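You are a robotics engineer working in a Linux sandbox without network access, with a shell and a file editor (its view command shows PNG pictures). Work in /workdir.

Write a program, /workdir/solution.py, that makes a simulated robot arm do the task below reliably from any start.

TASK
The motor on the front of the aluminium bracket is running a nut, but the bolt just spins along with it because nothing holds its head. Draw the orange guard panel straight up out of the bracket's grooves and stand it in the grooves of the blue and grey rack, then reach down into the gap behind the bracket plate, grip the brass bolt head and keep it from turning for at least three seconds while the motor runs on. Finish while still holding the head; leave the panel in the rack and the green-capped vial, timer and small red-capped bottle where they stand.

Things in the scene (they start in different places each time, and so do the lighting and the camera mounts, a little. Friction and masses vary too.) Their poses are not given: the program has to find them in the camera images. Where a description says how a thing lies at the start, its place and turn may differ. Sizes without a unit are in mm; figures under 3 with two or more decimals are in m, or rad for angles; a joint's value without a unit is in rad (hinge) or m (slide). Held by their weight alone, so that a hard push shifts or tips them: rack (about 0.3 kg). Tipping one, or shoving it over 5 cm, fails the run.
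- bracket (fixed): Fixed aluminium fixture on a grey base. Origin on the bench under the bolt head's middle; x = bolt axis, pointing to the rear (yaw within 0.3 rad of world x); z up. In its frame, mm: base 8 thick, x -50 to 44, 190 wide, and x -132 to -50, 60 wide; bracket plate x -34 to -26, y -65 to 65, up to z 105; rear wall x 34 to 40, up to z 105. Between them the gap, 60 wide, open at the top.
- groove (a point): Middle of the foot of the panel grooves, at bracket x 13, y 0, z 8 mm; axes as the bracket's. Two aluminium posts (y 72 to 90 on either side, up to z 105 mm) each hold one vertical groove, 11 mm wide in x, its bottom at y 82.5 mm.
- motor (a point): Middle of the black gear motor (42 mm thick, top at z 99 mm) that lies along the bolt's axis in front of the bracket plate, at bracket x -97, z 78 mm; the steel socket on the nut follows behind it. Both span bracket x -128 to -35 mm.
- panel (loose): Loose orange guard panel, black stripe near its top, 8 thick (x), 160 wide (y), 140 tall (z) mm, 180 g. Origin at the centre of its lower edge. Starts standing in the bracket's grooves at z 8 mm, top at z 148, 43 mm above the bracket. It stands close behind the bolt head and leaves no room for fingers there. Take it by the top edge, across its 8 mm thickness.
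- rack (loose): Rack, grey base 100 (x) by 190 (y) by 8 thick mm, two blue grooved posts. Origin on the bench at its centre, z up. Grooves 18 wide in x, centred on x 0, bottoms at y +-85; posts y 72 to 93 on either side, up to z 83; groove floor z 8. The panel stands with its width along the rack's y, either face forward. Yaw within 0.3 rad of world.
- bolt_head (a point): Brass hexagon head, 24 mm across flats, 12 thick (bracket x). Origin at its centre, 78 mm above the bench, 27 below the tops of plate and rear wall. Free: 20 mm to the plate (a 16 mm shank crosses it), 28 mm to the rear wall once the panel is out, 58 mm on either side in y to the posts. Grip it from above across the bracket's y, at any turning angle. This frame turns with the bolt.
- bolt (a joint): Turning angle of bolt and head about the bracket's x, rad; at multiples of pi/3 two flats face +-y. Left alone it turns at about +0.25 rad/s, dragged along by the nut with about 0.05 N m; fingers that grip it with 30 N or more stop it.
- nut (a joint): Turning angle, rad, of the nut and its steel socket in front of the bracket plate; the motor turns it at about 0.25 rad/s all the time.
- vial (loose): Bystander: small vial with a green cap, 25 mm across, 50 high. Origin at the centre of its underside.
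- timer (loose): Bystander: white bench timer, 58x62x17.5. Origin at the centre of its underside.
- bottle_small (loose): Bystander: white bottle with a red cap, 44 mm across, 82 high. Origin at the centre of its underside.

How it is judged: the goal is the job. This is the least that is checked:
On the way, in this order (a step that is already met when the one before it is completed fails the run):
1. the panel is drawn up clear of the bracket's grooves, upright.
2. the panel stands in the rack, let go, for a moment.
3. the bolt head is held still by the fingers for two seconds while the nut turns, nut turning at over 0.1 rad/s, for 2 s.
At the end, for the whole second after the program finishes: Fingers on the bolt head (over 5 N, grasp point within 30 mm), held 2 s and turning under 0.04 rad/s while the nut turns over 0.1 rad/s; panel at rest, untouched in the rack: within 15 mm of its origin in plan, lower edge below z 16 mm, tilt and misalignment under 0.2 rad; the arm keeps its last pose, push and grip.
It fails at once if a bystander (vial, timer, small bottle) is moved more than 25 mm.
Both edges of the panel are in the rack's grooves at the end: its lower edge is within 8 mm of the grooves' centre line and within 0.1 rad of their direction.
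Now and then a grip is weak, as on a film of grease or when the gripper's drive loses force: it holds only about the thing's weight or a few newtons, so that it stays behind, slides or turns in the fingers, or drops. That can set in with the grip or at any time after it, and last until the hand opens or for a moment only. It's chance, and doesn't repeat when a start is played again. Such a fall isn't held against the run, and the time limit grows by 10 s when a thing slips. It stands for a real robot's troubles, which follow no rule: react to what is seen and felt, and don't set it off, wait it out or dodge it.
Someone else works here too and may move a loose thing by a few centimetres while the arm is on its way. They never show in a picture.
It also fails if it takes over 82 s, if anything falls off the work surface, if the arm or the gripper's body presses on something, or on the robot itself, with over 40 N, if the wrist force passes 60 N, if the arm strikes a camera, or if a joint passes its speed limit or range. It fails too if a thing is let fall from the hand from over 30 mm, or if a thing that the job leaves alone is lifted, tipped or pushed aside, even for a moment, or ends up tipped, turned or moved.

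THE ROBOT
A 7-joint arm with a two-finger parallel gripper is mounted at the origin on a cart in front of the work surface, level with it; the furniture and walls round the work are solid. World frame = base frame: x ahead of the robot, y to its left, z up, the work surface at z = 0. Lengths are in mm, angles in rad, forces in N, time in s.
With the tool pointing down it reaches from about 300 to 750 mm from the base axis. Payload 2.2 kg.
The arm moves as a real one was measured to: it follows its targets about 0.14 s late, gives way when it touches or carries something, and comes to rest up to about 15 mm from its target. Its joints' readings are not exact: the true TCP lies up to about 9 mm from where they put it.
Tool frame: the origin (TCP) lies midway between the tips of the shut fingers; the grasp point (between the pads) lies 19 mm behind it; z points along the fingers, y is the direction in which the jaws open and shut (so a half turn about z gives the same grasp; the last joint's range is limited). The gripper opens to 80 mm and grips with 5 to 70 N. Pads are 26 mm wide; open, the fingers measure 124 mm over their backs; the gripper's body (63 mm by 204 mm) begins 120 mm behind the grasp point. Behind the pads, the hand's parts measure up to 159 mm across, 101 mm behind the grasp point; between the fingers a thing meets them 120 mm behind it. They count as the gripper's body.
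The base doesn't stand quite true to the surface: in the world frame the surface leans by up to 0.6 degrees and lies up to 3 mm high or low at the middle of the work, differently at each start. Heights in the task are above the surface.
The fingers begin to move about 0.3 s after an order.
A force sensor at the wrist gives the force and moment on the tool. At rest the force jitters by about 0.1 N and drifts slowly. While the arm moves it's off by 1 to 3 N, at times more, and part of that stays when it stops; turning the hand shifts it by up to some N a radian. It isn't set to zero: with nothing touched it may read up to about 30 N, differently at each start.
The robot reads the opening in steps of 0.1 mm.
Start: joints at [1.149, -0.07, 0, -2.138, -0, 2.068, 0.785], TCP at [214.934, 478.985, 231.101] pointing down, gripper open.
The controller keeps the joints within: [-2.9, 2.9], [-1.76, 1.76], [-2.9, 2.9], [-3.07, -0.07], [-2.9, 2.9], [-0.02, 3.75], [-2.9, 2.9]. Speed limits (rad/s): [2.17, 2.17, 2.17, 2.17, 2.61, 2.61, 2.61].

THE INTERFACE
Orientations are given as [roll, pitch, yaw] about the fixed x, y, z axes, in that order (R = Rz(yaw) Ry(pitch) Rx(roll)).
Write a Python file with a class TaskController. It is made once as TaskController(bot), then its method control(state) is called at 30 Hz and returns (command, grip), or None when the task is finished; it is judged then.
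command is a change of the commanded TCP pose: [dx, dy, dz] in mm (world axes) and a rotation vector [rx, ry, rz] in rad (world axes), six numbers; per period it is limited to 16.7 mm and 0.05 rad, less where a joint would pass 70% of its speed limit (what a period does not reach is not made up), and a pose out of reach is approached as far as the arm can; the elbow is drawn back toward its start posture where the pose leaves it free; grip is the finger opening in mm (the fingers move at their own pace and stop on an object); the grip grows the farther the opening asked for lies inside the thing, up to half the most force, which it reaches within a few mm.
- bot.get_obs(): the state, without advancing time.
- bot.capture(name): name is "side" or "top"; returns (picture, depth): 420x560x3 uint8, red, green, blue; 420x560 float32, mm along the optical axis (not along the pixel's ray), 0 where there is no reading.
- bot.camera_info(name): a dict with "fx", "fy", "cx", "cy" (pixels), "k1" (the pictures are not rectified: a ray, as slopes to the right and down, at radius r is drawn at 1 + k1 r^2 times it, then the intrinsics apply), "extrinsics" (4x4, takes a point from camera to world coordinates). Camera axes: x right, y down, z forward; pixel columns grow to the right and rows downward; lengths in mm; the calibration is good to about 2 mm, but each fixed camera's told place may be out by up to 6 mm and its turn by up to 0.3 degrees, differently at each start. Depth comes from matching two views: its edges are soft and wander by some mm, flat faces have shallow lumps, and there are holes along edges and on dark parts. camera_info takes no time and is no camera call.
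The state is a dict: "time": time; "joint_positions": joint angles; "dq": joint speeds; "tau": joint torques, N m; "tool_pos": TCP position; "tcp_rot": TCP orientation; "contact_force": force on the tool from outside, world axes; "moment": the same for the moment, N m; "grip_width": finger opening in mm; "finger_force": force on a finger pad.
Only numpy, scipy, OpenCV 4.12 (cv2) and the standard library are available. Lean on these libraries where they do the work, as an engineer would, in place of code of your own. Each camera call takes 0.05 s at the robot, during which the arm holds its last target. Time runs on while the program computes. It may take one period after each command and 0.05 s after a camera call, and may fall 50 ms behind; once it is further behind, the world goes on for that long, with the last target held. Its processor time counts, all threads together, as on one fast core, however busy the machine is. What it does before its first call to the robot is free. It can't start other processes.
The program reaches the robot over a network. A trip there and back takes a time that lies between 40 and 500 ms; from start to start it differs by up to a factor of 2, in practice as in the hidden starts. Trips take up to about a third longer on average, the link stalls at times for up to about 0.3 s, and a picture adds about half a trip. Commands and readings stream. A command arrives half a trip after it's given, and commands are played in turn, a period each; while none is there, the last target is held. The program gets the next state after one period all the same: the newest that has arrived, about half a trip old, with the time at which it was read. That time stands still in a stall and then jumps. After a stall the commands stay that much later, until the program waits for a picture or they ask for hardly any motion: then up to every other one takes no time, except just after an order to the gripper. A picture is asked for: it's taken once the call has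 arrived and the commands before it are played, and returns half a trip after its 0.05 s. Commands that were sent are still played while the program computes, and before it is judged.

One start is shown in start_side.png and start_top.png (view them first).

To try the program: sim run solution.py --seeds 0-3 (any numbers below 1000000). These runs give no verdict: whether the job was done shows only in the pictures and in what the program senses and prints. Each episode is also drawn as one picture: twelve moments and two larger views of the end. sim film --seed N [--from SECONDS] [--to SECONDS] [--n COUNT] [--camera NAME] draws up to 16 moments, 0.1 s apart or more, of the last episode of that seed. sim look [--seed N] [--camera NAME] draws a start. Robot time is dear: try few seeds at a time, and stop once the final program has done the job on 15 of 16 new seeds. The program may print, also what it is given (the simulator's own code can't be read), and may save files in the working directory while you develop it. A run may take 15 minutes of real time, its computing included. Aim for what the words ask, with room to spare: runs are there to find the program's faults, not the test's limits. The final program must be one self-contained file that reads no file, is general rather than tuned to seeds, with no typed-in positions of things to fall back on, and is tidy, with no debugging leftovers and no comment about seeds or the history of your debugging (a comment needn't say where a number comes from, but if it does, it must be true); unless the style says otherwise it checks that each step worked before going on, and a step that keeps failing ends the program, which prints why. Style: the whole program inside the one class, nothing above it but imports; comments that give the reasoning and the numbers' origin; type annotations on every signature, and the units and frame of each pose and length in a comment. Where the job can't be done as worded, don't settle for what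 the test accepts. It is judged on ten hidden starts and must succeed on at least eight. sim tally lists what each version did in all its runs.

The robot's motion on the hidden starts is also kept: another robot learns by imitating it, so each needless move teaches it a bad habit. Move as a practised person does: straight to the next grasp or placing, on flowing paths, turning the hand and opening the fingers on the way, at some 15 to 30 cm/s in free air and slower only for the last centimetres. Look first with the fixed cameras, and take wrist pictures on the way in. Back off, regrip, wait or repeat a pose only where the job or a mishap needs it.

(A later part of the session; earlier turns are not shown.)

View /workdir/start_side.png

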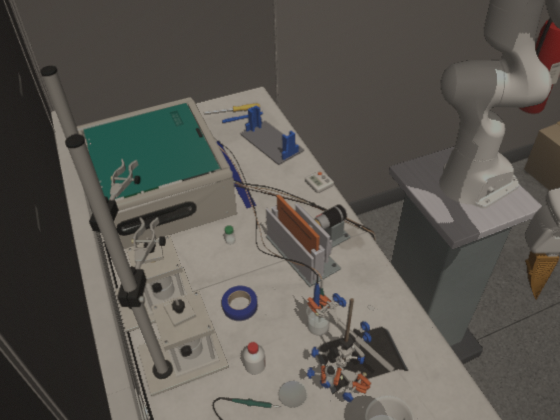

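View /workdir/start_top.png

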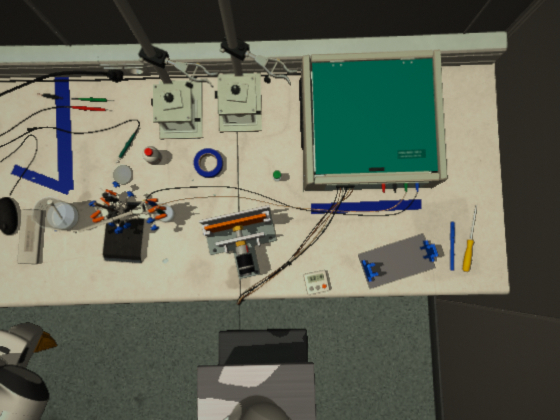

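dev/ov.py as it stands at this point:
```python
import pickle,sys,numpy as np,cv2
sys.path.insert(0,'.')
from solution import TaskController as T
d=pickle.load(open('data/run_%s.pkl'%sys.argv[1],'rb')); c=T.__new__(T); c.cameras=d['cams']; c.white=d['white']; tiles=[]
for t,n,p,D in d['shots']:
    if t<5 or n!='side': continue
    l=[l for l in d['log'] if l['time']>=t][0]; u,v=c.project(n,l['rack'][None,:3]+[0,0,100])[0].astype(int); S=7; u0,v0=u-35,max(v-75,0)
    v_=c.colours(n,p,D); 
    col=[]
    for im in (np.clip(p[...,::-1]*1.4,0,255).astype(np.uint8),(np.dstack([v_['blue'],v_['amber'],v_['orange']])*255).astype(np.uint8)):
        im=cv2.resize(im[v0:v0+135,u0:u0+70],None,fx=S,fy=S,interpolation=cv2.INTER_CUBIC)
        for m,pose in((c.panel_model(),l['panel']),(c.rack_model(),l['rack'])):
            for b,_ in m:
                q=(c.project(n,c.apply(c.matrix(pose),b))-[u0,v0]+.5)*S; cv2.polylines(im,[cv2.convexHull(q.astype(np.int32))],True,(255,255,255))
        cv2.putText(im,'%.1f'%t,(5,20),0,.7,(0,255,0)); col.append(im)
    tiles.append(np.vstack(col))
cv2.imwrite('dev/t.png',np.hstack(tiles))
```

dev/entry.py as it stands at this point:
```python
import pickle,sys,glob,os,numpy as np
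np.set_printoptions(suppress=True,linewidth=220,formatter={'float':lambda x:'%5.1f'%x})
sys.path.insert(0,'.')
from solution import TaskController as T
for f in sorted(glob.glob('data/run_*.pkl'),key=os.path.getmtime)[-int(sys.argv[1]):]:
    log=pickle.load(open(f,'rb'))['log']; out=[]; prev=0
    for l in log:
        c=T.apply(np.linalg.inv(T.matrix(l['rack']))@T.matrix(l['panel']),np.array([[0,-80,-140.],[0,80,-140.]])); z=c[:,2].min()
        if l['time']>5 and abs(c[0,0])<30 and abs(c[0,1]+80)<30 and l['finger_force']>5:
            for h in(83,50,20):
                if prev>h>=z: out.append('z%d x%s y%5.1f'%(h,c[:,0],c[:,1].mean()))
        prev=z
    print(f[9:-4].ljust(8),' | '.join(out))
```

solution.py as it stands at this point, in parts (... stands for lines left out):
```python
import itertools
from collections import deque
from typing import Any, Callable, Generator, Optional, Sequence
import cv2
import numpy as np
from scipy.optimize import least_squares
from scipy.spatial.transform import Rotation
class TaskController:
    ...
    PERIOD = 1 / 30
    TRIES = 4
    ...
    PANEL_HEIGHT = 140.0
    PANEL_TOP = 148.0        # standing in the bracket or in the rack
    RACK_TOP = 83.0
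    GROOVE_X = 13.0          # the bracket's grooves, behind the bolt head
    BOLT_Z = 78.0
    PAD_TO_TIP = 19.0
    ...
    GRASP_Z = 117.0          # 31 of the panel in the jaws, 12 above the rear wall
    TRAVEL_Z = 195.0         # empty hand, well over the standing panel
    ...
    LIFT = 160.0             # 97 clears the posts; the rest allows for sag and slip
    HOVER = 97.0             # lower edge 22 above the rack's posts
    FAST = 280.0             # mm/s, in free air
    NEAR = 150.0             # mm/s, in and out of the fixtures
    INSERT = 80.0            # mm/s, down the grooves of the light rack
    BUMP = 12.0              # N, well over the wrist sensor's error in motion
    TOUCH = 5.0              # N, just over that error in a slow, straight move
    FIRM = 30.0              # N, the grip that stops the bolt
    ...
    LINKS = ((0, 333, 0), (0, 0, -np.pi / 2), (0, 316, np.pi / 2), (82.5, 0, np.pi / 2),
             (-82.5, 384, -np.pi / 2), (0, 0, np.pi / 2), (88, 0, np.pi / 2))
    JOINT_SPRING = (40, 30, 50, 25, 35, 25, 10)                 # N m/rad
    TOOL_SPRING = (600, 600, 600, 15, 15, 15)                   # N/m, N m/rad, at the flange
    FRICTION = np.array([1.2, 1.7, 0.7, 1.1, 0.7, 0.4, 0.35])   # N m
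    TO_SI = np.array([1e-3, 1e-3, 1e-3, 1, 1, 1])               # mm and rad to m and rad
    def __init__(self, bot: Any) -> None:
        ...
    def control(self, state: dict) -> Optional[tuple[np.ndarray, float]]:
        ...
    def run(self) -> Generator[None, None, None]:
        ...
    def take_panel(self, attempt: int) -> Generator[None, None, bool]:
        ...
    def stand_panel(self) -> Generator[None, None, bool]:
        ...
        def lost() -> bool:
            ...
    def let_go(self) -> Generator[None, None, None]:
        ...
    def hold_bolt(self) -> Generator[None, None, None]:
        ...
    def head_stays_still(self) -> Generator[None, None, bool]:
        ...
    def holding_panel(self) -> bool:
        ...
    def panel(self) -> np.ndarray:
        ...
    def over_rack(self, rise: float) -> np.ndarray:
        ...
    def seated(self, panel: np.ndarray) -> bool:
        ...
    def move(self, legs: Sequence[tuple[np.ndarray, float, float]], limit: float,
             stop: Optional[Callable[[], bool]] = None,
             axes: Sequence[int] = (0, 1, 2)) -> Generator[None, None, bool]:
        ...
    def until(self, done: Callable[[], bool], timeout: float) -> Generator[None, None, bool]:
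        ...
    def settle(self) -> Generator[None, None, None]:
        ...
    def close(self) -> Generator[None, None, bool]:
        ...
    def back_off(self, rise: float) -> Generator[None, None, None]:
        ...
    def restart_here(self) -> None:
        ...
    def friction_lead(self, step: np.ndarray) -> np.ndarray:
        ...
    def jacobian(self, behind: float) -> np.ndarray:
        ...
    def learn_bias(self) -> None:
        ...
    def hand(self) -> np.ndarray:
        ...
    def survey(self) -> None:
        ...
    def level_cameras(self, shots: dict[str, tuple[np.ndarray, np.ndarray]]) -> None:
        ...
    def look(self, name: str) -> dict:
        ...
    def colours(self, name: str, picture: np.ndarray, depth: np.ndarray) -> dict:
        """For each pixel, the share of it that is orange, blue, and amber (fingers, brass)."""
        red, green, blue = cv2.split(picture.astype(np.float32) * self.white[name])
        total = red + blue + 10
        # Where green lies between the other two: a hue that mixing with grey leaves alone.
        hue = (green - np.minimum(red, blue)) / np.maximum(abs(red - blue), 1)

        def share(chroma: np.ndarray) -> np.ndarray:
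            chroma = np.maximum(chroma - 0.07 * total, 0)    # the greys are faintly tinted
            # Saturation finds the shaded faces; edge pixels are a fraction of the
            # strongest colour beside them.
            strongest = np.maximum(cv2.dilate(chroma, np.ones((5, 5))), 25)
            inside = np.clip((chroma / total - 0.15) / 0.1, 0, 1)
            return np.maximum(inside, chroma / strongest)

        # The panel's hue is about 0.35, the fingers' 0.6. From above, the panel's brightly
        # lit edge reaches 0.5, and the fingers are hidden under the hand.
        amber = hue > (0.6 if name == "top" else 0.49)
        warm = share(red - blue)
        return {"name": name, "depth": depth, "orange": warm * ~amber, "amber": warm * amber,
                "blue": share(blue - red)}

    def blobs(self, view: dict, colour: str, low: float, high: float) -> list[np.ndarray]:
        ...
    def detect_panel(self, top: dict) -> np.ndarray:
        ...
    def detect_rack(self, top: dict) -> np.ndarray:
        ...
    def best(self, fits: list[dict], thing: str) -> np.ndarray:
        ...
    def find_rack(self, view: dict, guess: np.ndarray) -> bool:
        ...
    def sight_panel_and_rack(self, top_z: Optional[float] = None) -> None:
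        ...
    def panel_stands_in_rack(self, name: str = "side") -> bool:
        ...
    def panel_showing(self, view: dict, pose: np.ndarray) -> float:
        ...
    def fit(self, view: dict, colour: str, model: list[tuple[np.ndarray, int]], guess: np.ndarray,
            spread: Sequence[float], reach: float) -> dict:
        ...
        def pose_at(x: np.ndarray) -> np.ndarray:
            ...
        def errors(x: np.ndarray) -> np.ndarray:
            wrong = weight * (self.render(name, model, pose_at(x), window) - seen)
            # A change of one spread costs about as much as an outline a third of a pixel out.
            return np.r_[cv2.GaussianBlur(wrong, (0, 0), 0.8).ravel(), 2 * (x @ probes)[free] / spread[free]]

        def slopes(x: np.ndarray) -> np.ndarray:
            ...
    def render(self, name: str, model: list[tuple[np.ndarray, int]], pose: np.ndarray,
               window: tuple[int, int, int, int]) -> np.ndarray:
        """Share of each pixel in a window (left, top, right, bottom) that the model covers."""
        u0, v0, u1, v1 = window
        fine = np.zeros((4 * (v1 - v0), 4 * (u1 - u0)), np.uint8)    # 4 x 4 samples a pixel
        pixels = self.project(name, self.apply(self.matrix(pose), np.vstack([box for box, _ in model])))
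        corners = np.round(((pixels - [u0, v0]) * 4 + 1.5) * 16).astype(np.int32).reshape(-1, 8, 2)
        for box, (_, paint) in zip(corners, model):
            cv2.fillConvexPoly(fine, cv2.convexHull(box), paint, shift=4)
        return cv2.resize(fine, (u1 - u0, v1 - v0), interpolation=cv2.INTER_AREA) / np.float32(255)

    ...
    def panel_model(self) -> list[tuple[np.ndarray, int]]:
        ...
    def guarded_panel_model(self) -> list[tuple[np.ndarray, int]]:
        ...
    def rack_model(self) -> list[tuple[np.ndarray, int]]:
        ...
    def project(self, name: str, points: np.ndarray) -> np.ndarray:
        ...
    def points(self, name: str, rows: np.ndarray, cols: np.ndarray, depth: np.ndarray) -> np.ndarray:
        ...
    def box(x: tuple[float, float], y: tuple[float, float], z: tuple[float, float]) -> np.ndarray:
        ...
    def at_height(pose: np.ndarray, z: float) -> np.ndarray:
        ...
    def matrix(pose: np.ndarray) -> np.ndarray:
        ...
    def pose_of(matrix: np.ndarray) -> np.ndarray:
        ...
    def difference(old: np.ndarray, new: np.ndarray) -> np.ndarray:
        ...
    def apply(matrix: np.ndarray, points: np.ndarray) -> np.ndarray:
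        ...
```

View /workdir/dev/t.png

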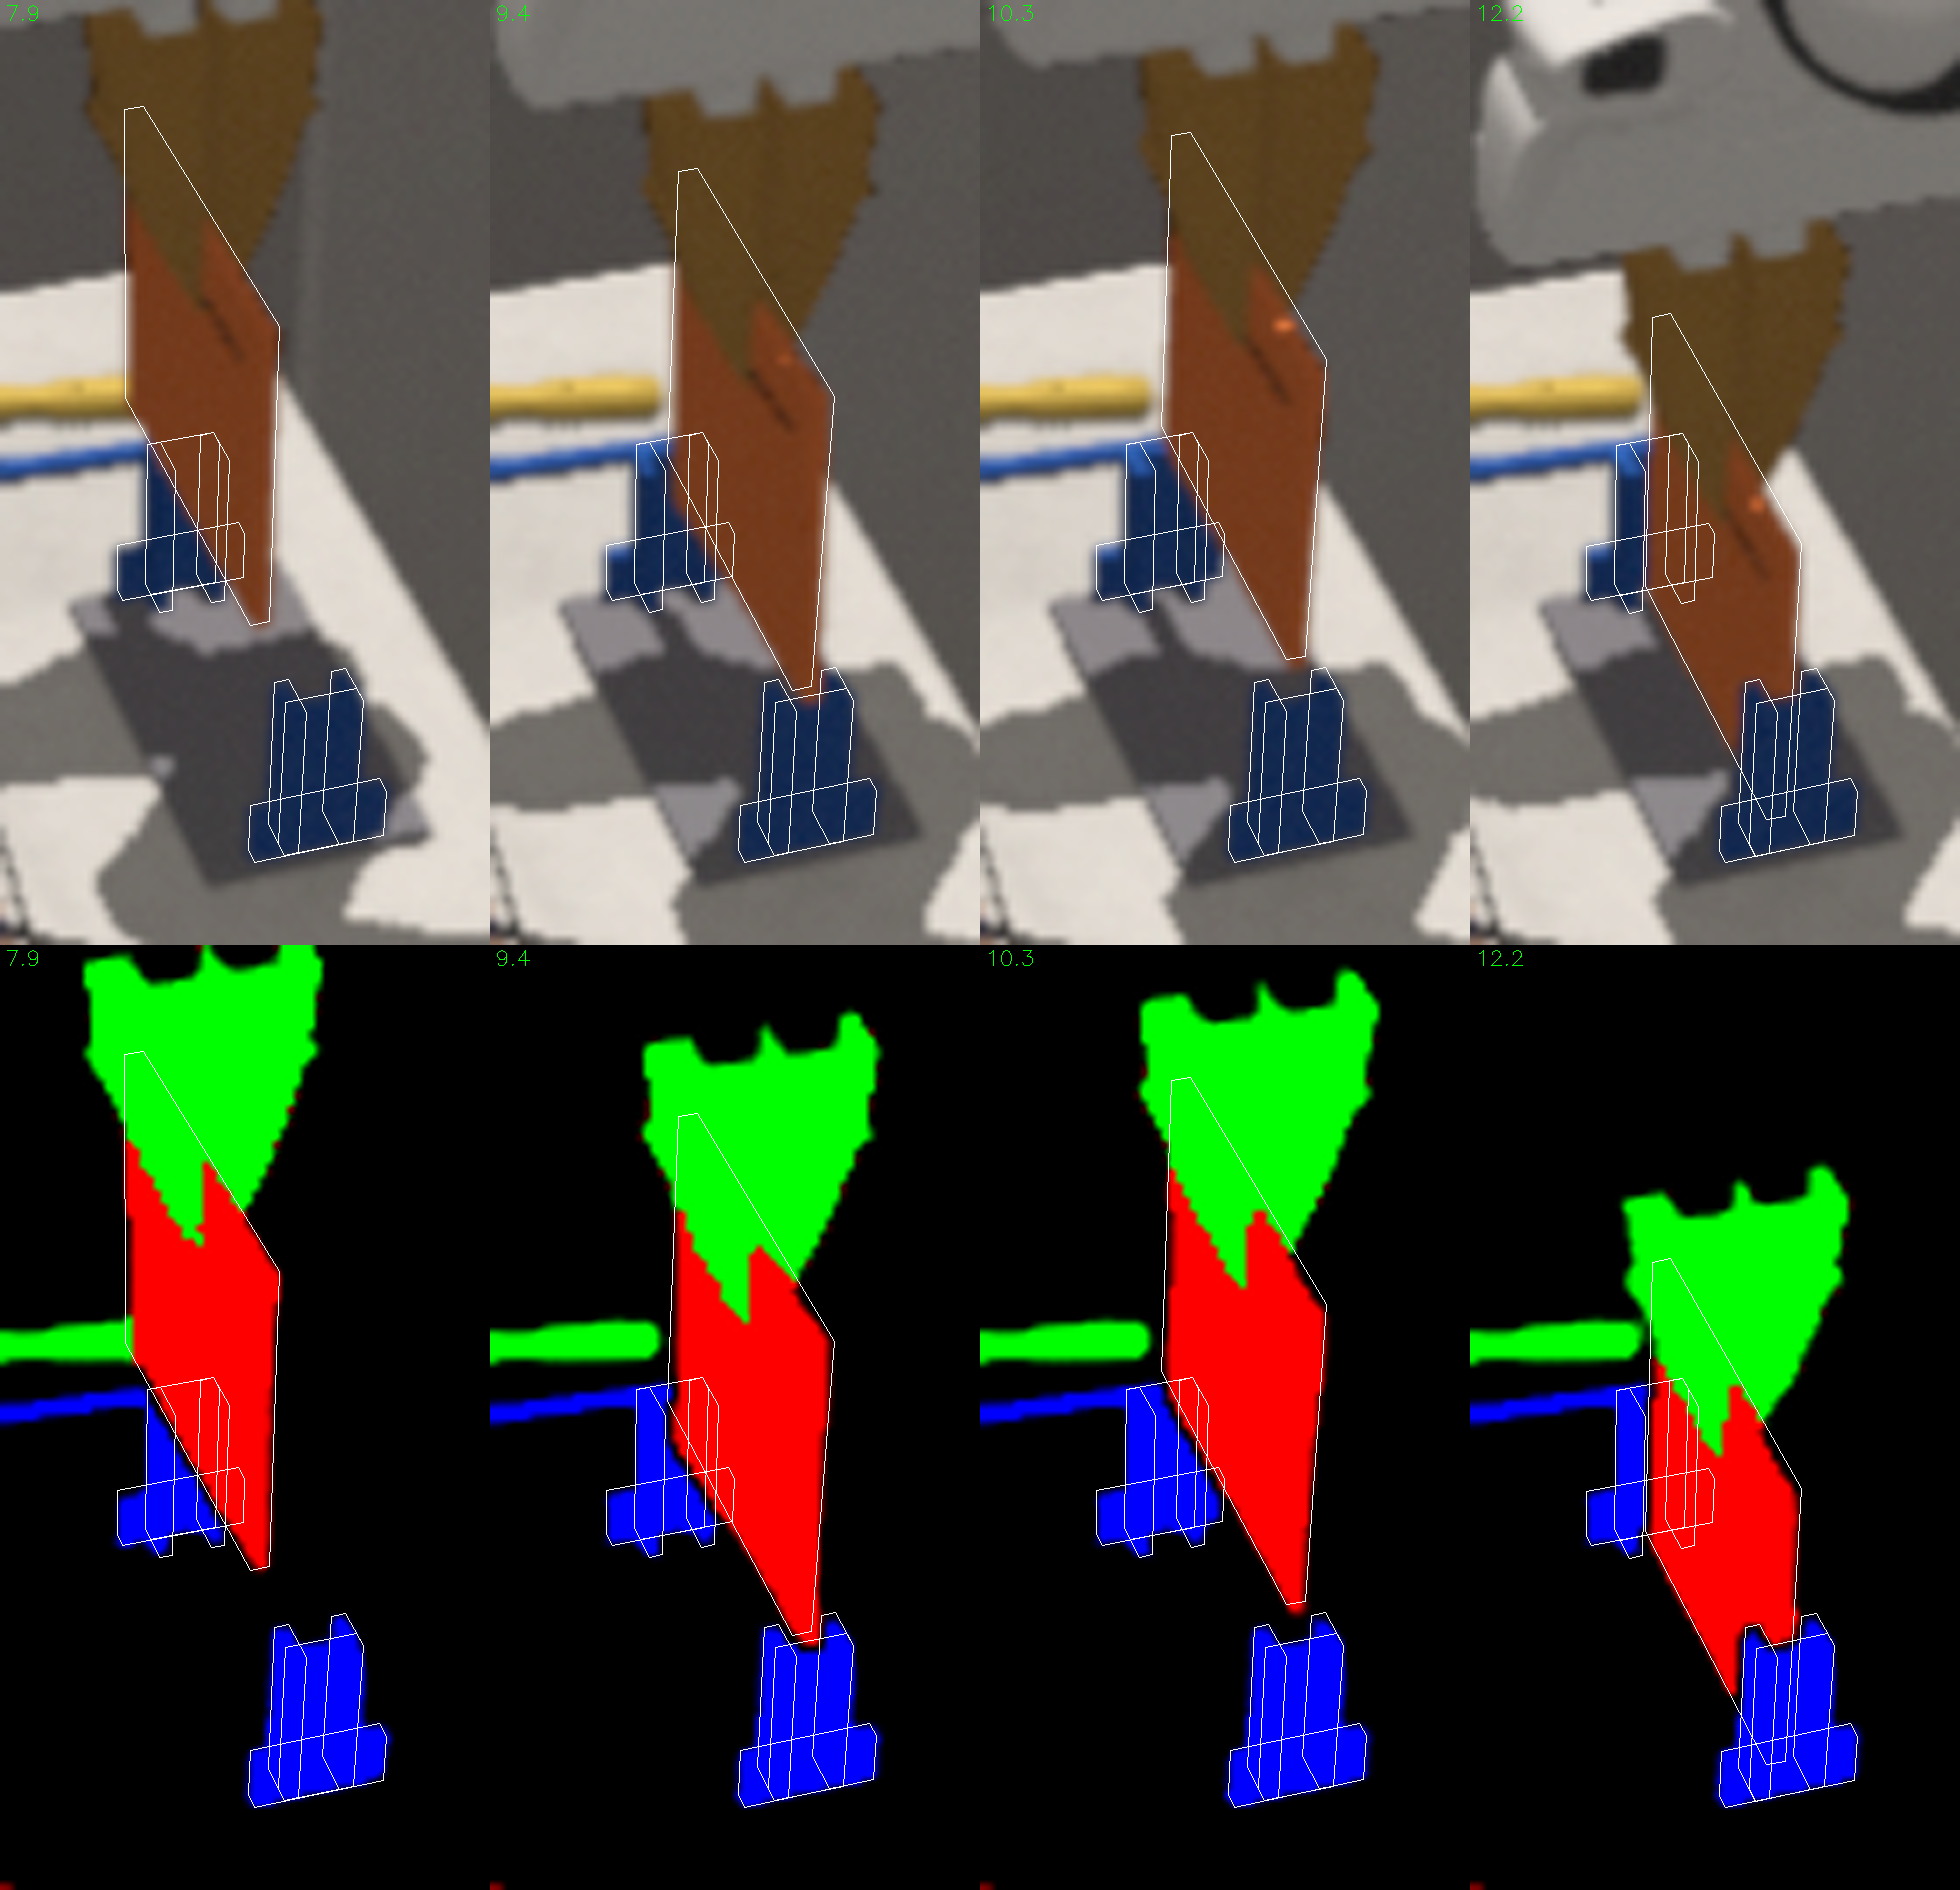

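```bash
cd /workdir; python3 - <<'E'
s=open('solution.py').read()
a=s.index('        def share(chroma'); b=s.index("        # The panel's hue is about")
s=s[:a]+'''        def share(chroma: np.ndarray) -> np.ndarray:
            # Saturation tells the coloured things, even in shade, from the tinted greys.
            # On an outline, chroma mixes in proportion between that of its two sides.
            inside, around = (chroma > 0.2 * total).astype(np.uint8), np.ones((3, 3))
            low, high = cv2.erode(chroma, around), cv2.dilate(chroma, around)
            mixed = (chroma - low + 3 * inside) / (high - low + 3)    # 3: about the noise
            return np.maximum(cv2.erode(inside, around), mixed * cv2.dilate(inside, around))

'''+s[b:]
s=s.replace('''np.zeros((4 * (v1 - v0), 4 * (u1 - u0)), np.uint8)    # 4 x 4 samples''','''np.zeros((8 * (v1 - v0), 8 * (u1 - u0)), np.uint8)    # 8 x 8 samples''').replace("* 4 + 1.5) * 16","* 8 + 3.5) * 16")
s=s.replace('''            # A change of one spread costs about as much as an outline a third of a pixel out.
''','''            # A change of one spread costs about as much as an outline 0.15 pixel out.
''').replace("2 * (x @ probes)[free]","(x @ probes)[free]")
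open('solution.py','w').write(s)
E
cat > dev/ev.py <<'E'
import pickle,sys,glob,os,time,numpy as np,cv2
sys.path.insert(0,'.')
from solution import TaskController as T
np.set_printoptions(suppress=True,linewidth=220,formatter={'float':lambda x:'%5.1f'%x})
K=np.array([1,1,1,1e3,1e3,1e3])
for f in sorted(glob.glob('data/run_*.pkl'),key=os.path.getmtime):
    d=pickle.load(open(f,'rb')); c=T.__new__(T); c.cameras=d['cams']; c.white=d['white']; log=d['log']; M=c.matrix; I=np.linalg.inv
    sh=[(t,n,c.colours(n,p,D.astype(np.float32))) for t,n,p,D in d['shots']]
    side=[s for s in sh if s[1]=='side' and s[0]>5]
    if sh[-1][1]!='top' or len(side)!=2: continue
    at=lambda t:[l for l in log if l['time']>=t][0]; before=lambda t:[l for l in log if l['time']<t-.05][-1]
    home=c.detect_panel(sh[0][2]); r0=c.detect_rack(sh[0][2])
    # brass head across the panel
    am=sh[0][2]['amber']; v,u=np.nonzero(am>.2); eye=c.cameras['top']['extrinsics'][:3,3]; r=c.points('top',v,u,np.ones(len(u)))-eye; P=c.apply(I(M(home)),eye+r*(82-eye[2])/r[:,2:]); m=(abs(P[:,1])<25)&(P[:,0]>-70)&(P[:,0]<-8)
    print(f[9:-4],'brass y %.1f'%np.average(P[m,1],weights=am[v,u][m]),end=' ')
    c.find_rack(sh[-1][2],log[-1]['rack']); g=c.at_height(c.rack,148); ft=c.fit(sh[-1][2],'orange',c.panel_model(),g,[8,30,0,0,.1,.03],15); truth=c.pose_of(I(M(c.rack))@M(ft['pose']))
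    print('truth y %.1f m %.2f'%(truth[1],ft['match']))
    l0,l1=at(side[0][0]),at(side[1][0]); b=before(side[0][0]); H=I(M(b['hand']))@M(b['panel']); 
    c.find_rack(side[0][2],l0['rack']); rack=c.rack
    def out(H): return c.pose_of(I(M(rack))@M(l1['hand'])@H)[1]-truth[1]
    g=c.pose_of(M(l0['hand'])@H); print('    rack side-top',(rack-r0)*K,'prior err %.1f'%out(H))
    for sp in([6,30,.3,.004,.008,.008],[6,4,.7,.008,.008,.008]):
        t=time.time(); ft=c.fit(side[0][2],'orange',c.panel_model(),g,sp,20); print('    d',(ft['pose']-g)*K,'err %.1f cost %.1f m %.2f %dms'%(out(I(M(l0['hand']))@M(ft['pose'])),ft['cost'],ft['match'],1e3*(time.time()-t)))
E
python3 dev/ev.py; python3 dev/ov.py 520_19
```

View /workdir/dev/t.png

```text
511_114 brass y -0.5 truth y 4.6 m 0.84
    rack side-top [ -0.2  -0.3   0.0   0.0   0.0  -3.3] prior err -4.3
    d [  0.5  -0.1  -0.0  -0.1   5.0  -9.9] err -4.3 cost 4.1 m 0.94 10ms
    d [  0.4  -0.1  -0.0  -0.3   5.1  -9.8] err -4.4 cost 4.1 m 0.94 11ms
524_56 brass y -0.1 truth y 1.9 m 0.91
    rack side-top [ -0.2   0.4   0.0   0.0   0.0   8.5] prior err -1.8
    d [  1.5   3.4   0.0   0.2   4.3  -4.1] err 1.9 cost 2.8 m 0.87 6ms
    d [  0.7   1.0  -0.0   0.8   4.9  -3.7] err -0.6 cost 2.8 m 0.87 9ms
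540_99 brass y -1.5 truth y 3.8 m 0.85
    rack side-top [ -0.5   0.2   0.0   0.0   0.0  -0.9] prior err -3.9
    d [ -0.6  -1.7   0.0   0.2   4.6  -7.3] err -5.6 cost 8.0 m 0.91 12ms
    d [ -0.4  -1.3   0.1   0.6   5.0  -7.3] err -5.2 cost 8.1 m 0.91 18ms
Traceback (most recent call last):
  File "/workdir/dev/ev.py", line 12, in <module>
    home=c.detect_panel(sh[0][2]); r0=c.detect_rack(sh[0][2])
                                      ~~~~~~~~~~~~~^^^^^^^^^^
  File "/workdir/solution.py", line 499, in detect_rack
    return self.best(fits, "rack")
           ~~~~~~~~~^^^^^^^^^^^^^^
  File "/workdir/solution.py", line 504, in best
    raise RuntimeError(f"the {thing} was not found in the top picture")
RuntimeError: the rack was not found in the top picture
```

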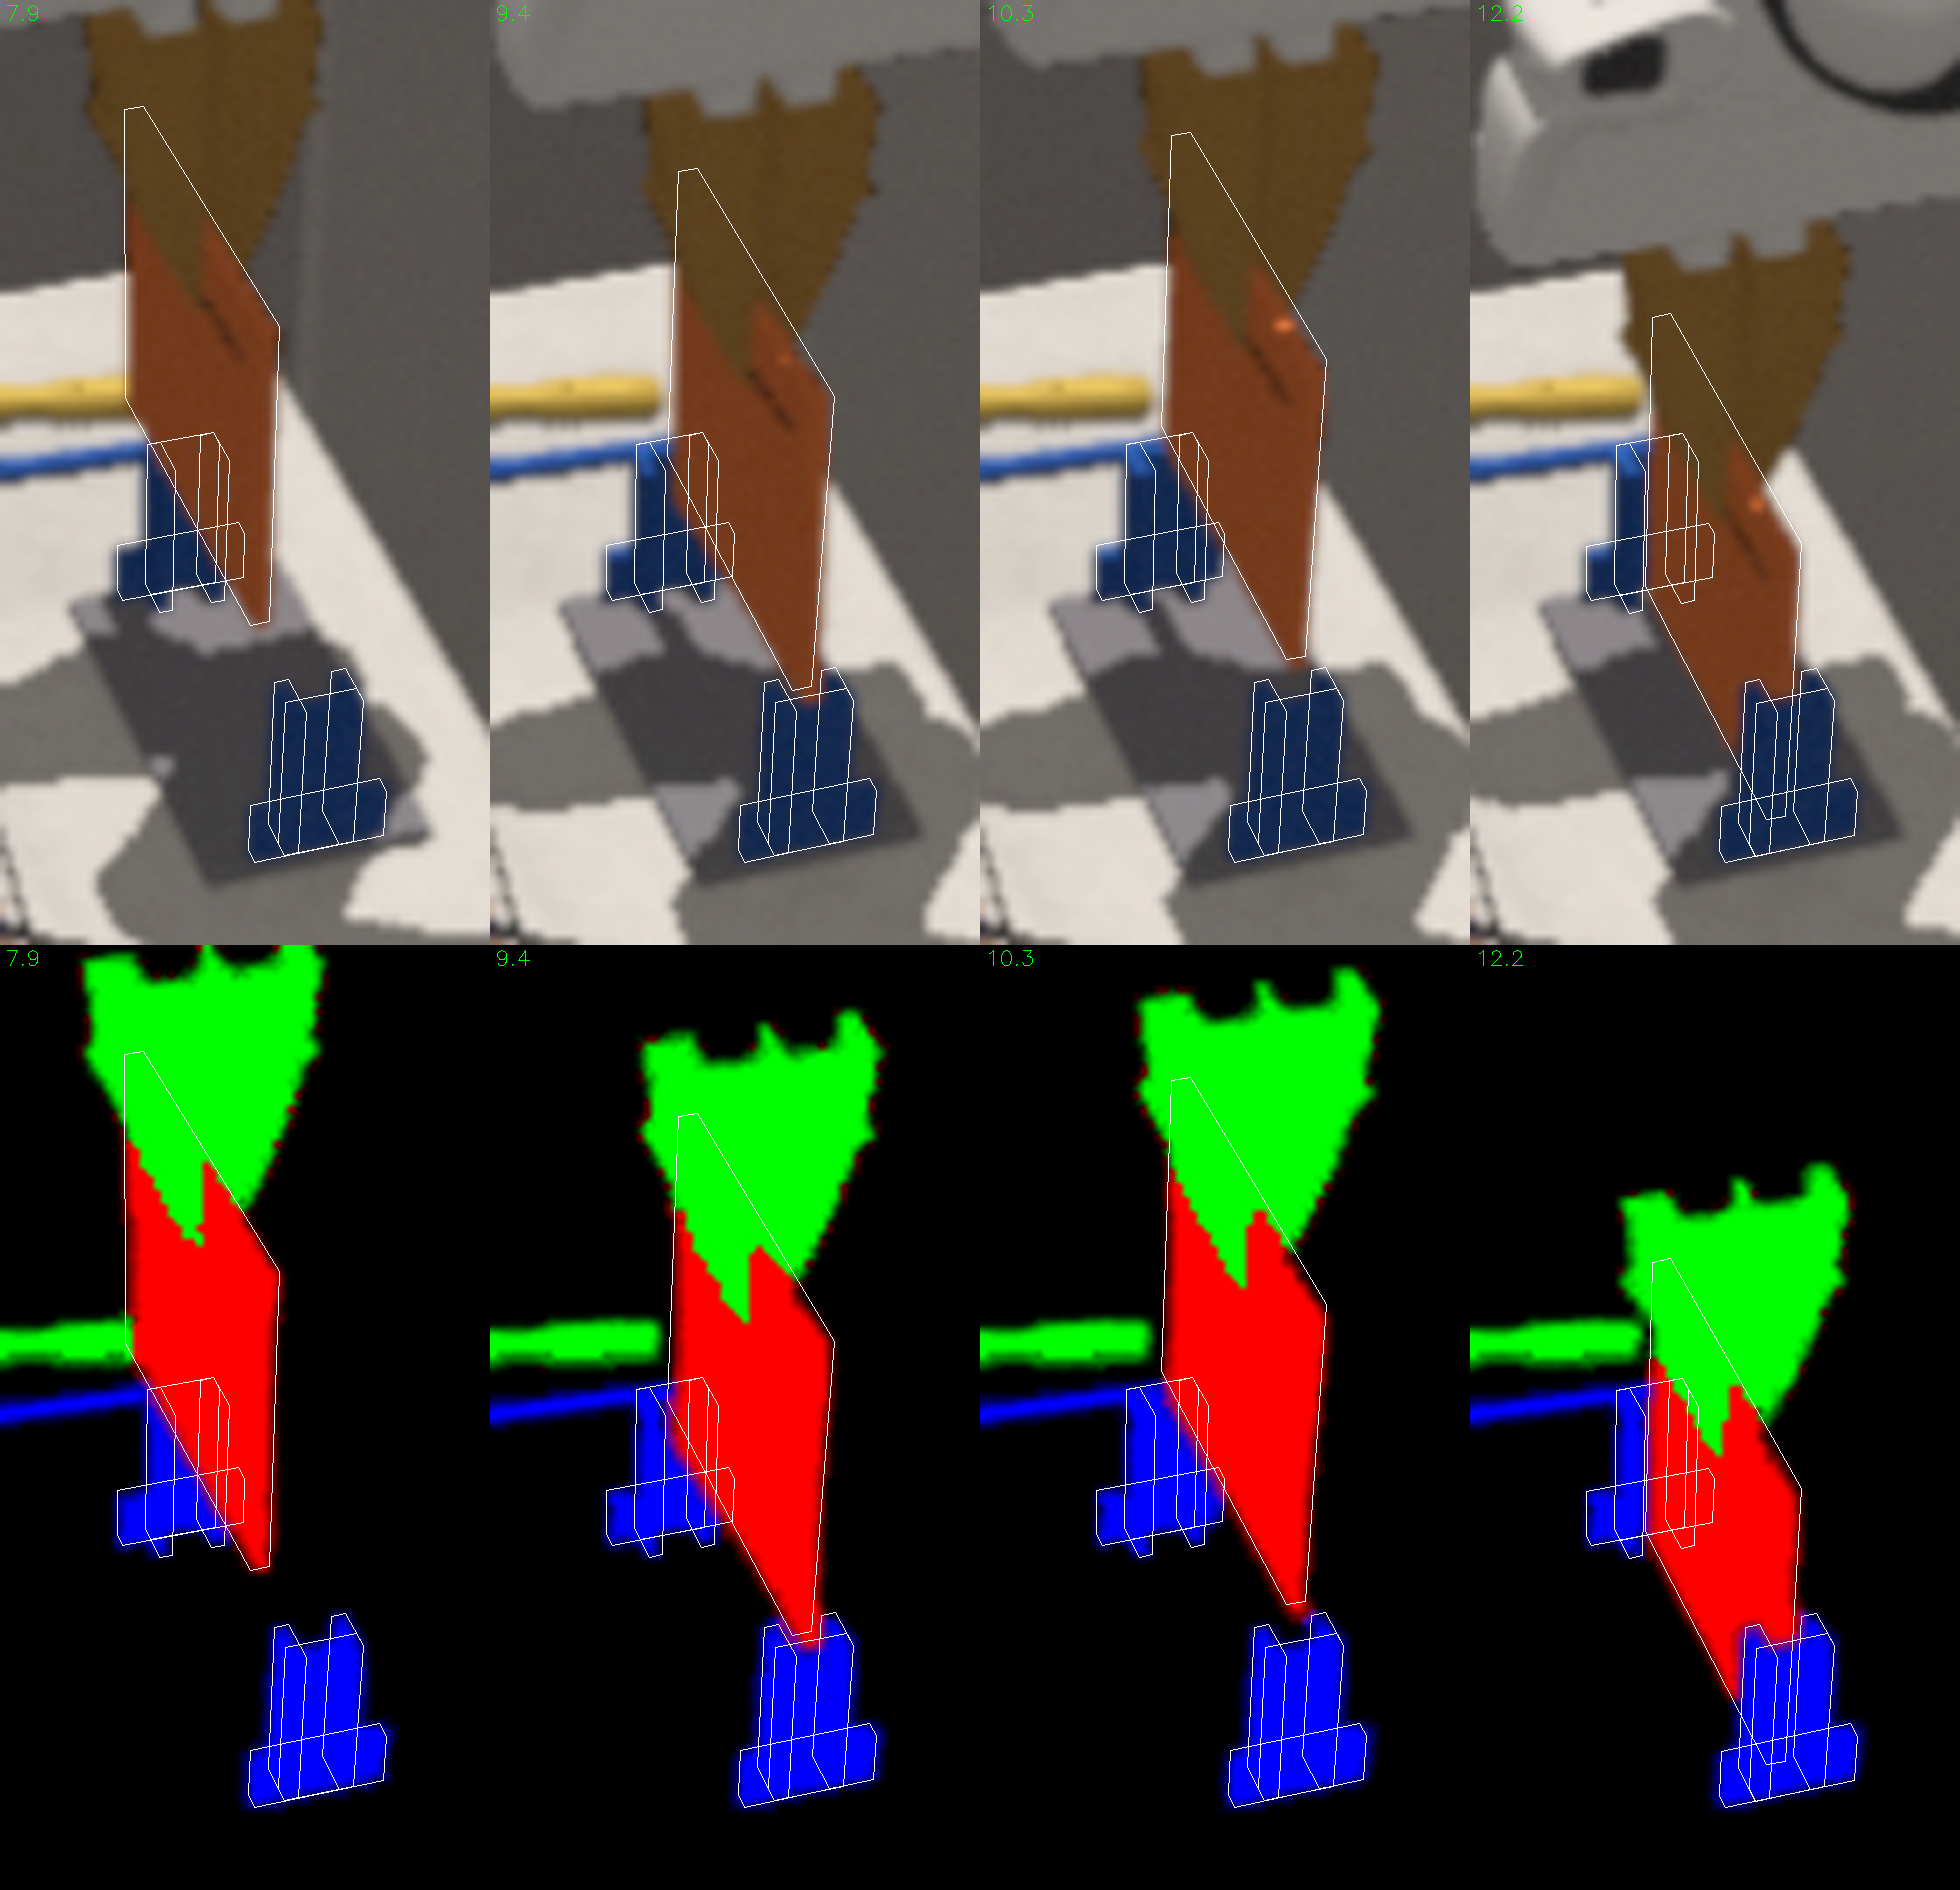

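```bash
cd /workdir; cat > dev/prof.py <<'E'
import pickle,sys,numpy as np,cv2
np.set_printoptions(linewidth=200)
sys.path.insert(0,'.')
from solution import TaskController as T
d=pickle.load(open('data/run_520_19.pkl','rb')); c=T.__new__(T); c.cameras=d['cams']; c.white=d['white']
t,n,p,D=[s for s in d['shots'] if s[0]>5][0]; l=[l for l in d['log'] if l['time']>=t][0]; u,v=c.project(n,l['rack'][None,:3]+[0,0,100])[0].astype(int); u0,v0=u-35,max(v-75,0)
V=c.colours(n,p,D); print(c.white)
for r,a,b in((44,14,23),(46,14,23),(48,14,23),(70,35,44),(72,35,44),(74,35,44),(48,36,45),(40,32,41)):
    q=p[v0+r,u0+a:u0+b].astype(int); print(r); print(q.T); print(((q*c.white[n])[:,0]-(q*c.white[n])[:,2]).round(),V['orange'][v0+r,u0+a:u0+b].round(2))
E
python3 dev/prof.py
```

```text
{'top': array([0.95704466, 0.98236334, 1.0670499 ], dtype=float32), 'side': array([0.96581197, 0.9977925 , 1.0390805 ], dtype=float32)}
44
[[159 159 158 146 114  87  82  83  83]
 [154 155 152 136  91  49  42  42  41]
 [148 149 146 129  77  30  20  20  20]]
[-0. -1.  1.  7. 30. 53. 58. 59. 59.] [0.   0.   0.   0.   0.47 0.8  1.   1.   1.  ]
46
[[160 160 159 146 113  87  83  82  83]
 [155 155 153 137  91  49  41  41  42]
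 [149 149 147 129  78  30  18  18  19]]
[-0. -0.  1.  7. 28. 53. 61. 60. 60.] [0.   0.   0.   0.   0.42 0.76 1.   1.   1.  ]
48
[[160 160 158 146 114  87  83  82  82]
 [156 155 152 137  91  48  42  41  41]
 [150 150 147 129  78  30  21  18  18]]
[-1. -1. -0.  7. 29. 53. 58. 60. 60.] [0.   0.   0.   0.   0.44 0.81 1.   1.   1.  ]
70
[[ 84  85  88  99 137 159 163 162 162]
 [ 43  42  44  66 125 154 157 157 157]
 [ 20  20  21  50 116 147 152 151 151]]
[60. 61. 63. 44. 12.  1. -1. -0. -0.] [1.   1.   1.   0.65 0.25 0.   0.   0.   0.  ]
72
[[ 83  85  88 102 136 157 161 162 162]
 [ 42  43  46  70 124 152 156 157 157]
 [ 20  21  25  55 115 146 150 150 150]]
[59. 60. 59. 41. 12. -0. -0.  1.  1.] [1.   1.   1.   0.63 0.26 0.   0.   0.   0.  ]
74
[[ 83  87  89 103 136 156 160 161 163]
 [ 41  44  46  72 123 151 155 157 158]
 [ 20  23  23  56 114 145 149 151 152]]
[59. 60. 62. 41. 13. -0. -0. -1. -1.] [1.   1.   1.   0.61 0.29 0.   0.   0.   0.  ]
48
[[83 85 85 71 53 54 60 65 65]
 [42 43 43 37 42 51 57 62 62]
 [20 21 21 21 37 49 55 59 59]]
[59. 60. 60. 47. 13.  1.  1.  1.  1.] [1.   1.   1.   0.72 0.23 0.   0.   0.   0.  ]
40
[[85 88 85 76 60 55 55 56 56]
 [43 45 43 48 51 52 52 53 53]
 [20 23 20 37 47 50 49 50 51]]
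[61. 61. 61. 35.  9.  1.  2.  2.  1.] [1.   1.   0.98 0.57 0.15 0.03 0.   0.   0.  ]
```

```bash
cd /workdir; python3 - <<'E'
s=open('solution.py').read()
a=s.index('        def share(chroma'); b=s.index("        # The panel's hue is about")
s=s[:a]+'''        def share(chroma: np.ndarray) -> np.ndarray:
            # Saturation tells the coloured things, even in shade, from the tinted greys.
            # On an outline, chroma mixes in proportion between that of its two sides.
            inside = (chroma > 0.2 * total).astype(np.uint8)
            near, far = np.ones((3, 3)), np.ones((5, 5))
            low, high = cv2.erode(np.maximum(chroma, 0), far), cv2.dilate(chroma, near)
            mixed = np.clip((chroma - low) / np.maximum(high - low, 10), 0, 1)
            return np.maximum(cv2.erode(inside, near), mixed * cv2.dilate(inside, near))

'''+s[b:]
open('solution.py','w').write(s)
s=open('dev/ev.py').read()
s=s.replace("before=lambda t:[l for l in log if l['time']<t-.05][-1]","before=lambda t:[l for l in log if l['time']<t-.05][-3]").replace("r0=c.detect_rack(sh[0][2])","r0=c.fit(sh[0][2],'blue',c.rack_model(),log[0]['rack'],[30,30,0,0,0,.3],30); print('rack match',r0['match']); r0=r0['pose']")
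s+='''
    def tile(view,col,model,pose):
        px=c.project(view['name'],c.apply(M(pose),np.vstack([b for b,_ in model]))).mean(0).astype(int); w=(px[0]-45,px[1]-45,px[0]+45,px[1]+45)
        sh_=c.render(view['name'],model,pose,w); cut=lambda a:a[w[1]:w[3],w[0]:w[2]]; ot=sum(cut(view[k]) for k in('orange','amber','blue') if k!=col)
        e=(cv2.GaussianBlur(sh_,(0,0),.6)-cut(view[col]))*np.clip(1-2*ot,0,1); return np.clip(np.dstack([-e*400,ot*60+sh_*50,e*400]),0,255).astype(np.uint8)
    c.find_rack(sh[-1][2],log[-1]['rack'])
    tiles.append(np.vstack([tile(side[0][2],'orange',c.panel_model(),ft['pose']),tile(side[0][2],'blue',c.rack_model(),rack),tile(sh[0][2],'orange',c.guarded_panel_model(),home),tile(sh[0][2],'blue',c.rack_model(),r0),tile(sh[-1][2],'orange',c.panel_model(),c.pose_of(M(c.rack)@M(truth)))]))
cv2.imwrite('dev/t.png',cv2.resize(np.hstack(tiles),None,fx=4,fy=4,interpolation=0))
'''
s=s.replace("K=np","tiles=[];K=np")
open('dev/ev.py','w').write(s)
E
python3 dev/ev.py
```

View /workdir/dev/t.png

```text
rack match 0.81318086
511_114 brass y -0.6 truth y 6.9 m 0.86
    rack side-top [ -0.1  -0.1   0.0   0.0   0.0  -1.0] prior err -3.9
    d [ -1.8  -3.2  -0.0  -0.1   7.7 -12.3] err -7.2 cost 5.4 m 0.94 14ms
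    d [ -1.4  -2.3   0.1  -0.6   8.4 -12.7] err -6.2 cost 5.7 m 0.94 17ms
rack match 0.79053324
524_56 brass y -0.5 truth y 3.7 m 0.91
    rack side-top [ -0.2   0.4   0.0   0.0   0.0  13.4] prior err -3.3
    d [ -1.2   2.6  -0.0   0.1   7.1  -6.1] err -1.2 cost 3.4 m 0.87 7ms
    d [ -1.7   0.7  -0.0  -0.0   7.7  -5.8] err -3.1 cost 3.3 m 0.88 11ms
rack match 0.76378447
540_99 brass y -1.5 truth y 4.8 m 0.81
    rack side-top [ -0.6   0.4   0.0   0.0   0.0  -0.7] prior err -3.1
    d [ -2.3  -3.5   0.0   0.1   7.8 -10.3] err -6.9 cost 10.0 m 0.92 12ms
    d [ -1.9  -2.4   0.1   0.6   7.5 -10.9] err -5.7 cost 10.3 m 0.92 13ms
rack match 0.62059814
530_38 brass y 0.1 
Traceback (most recent call last):
  File "/workdir/dev/ev.py", line 16, in <module>
    c.find_rack(sh[-1][2],log[-1]['rack']); g=c.at_height(c.rack,148); ft=c.fit(sh[-1][2],'orange',c.panel_model(),g,[8,30,0,0,.1,.03],15); truth=c.pose_of(I(M(c.rack))@M(ft['pose']))
                                                          ^^^^^^
AttributeError: 'TaskController' object has no attribute 'rack'
```

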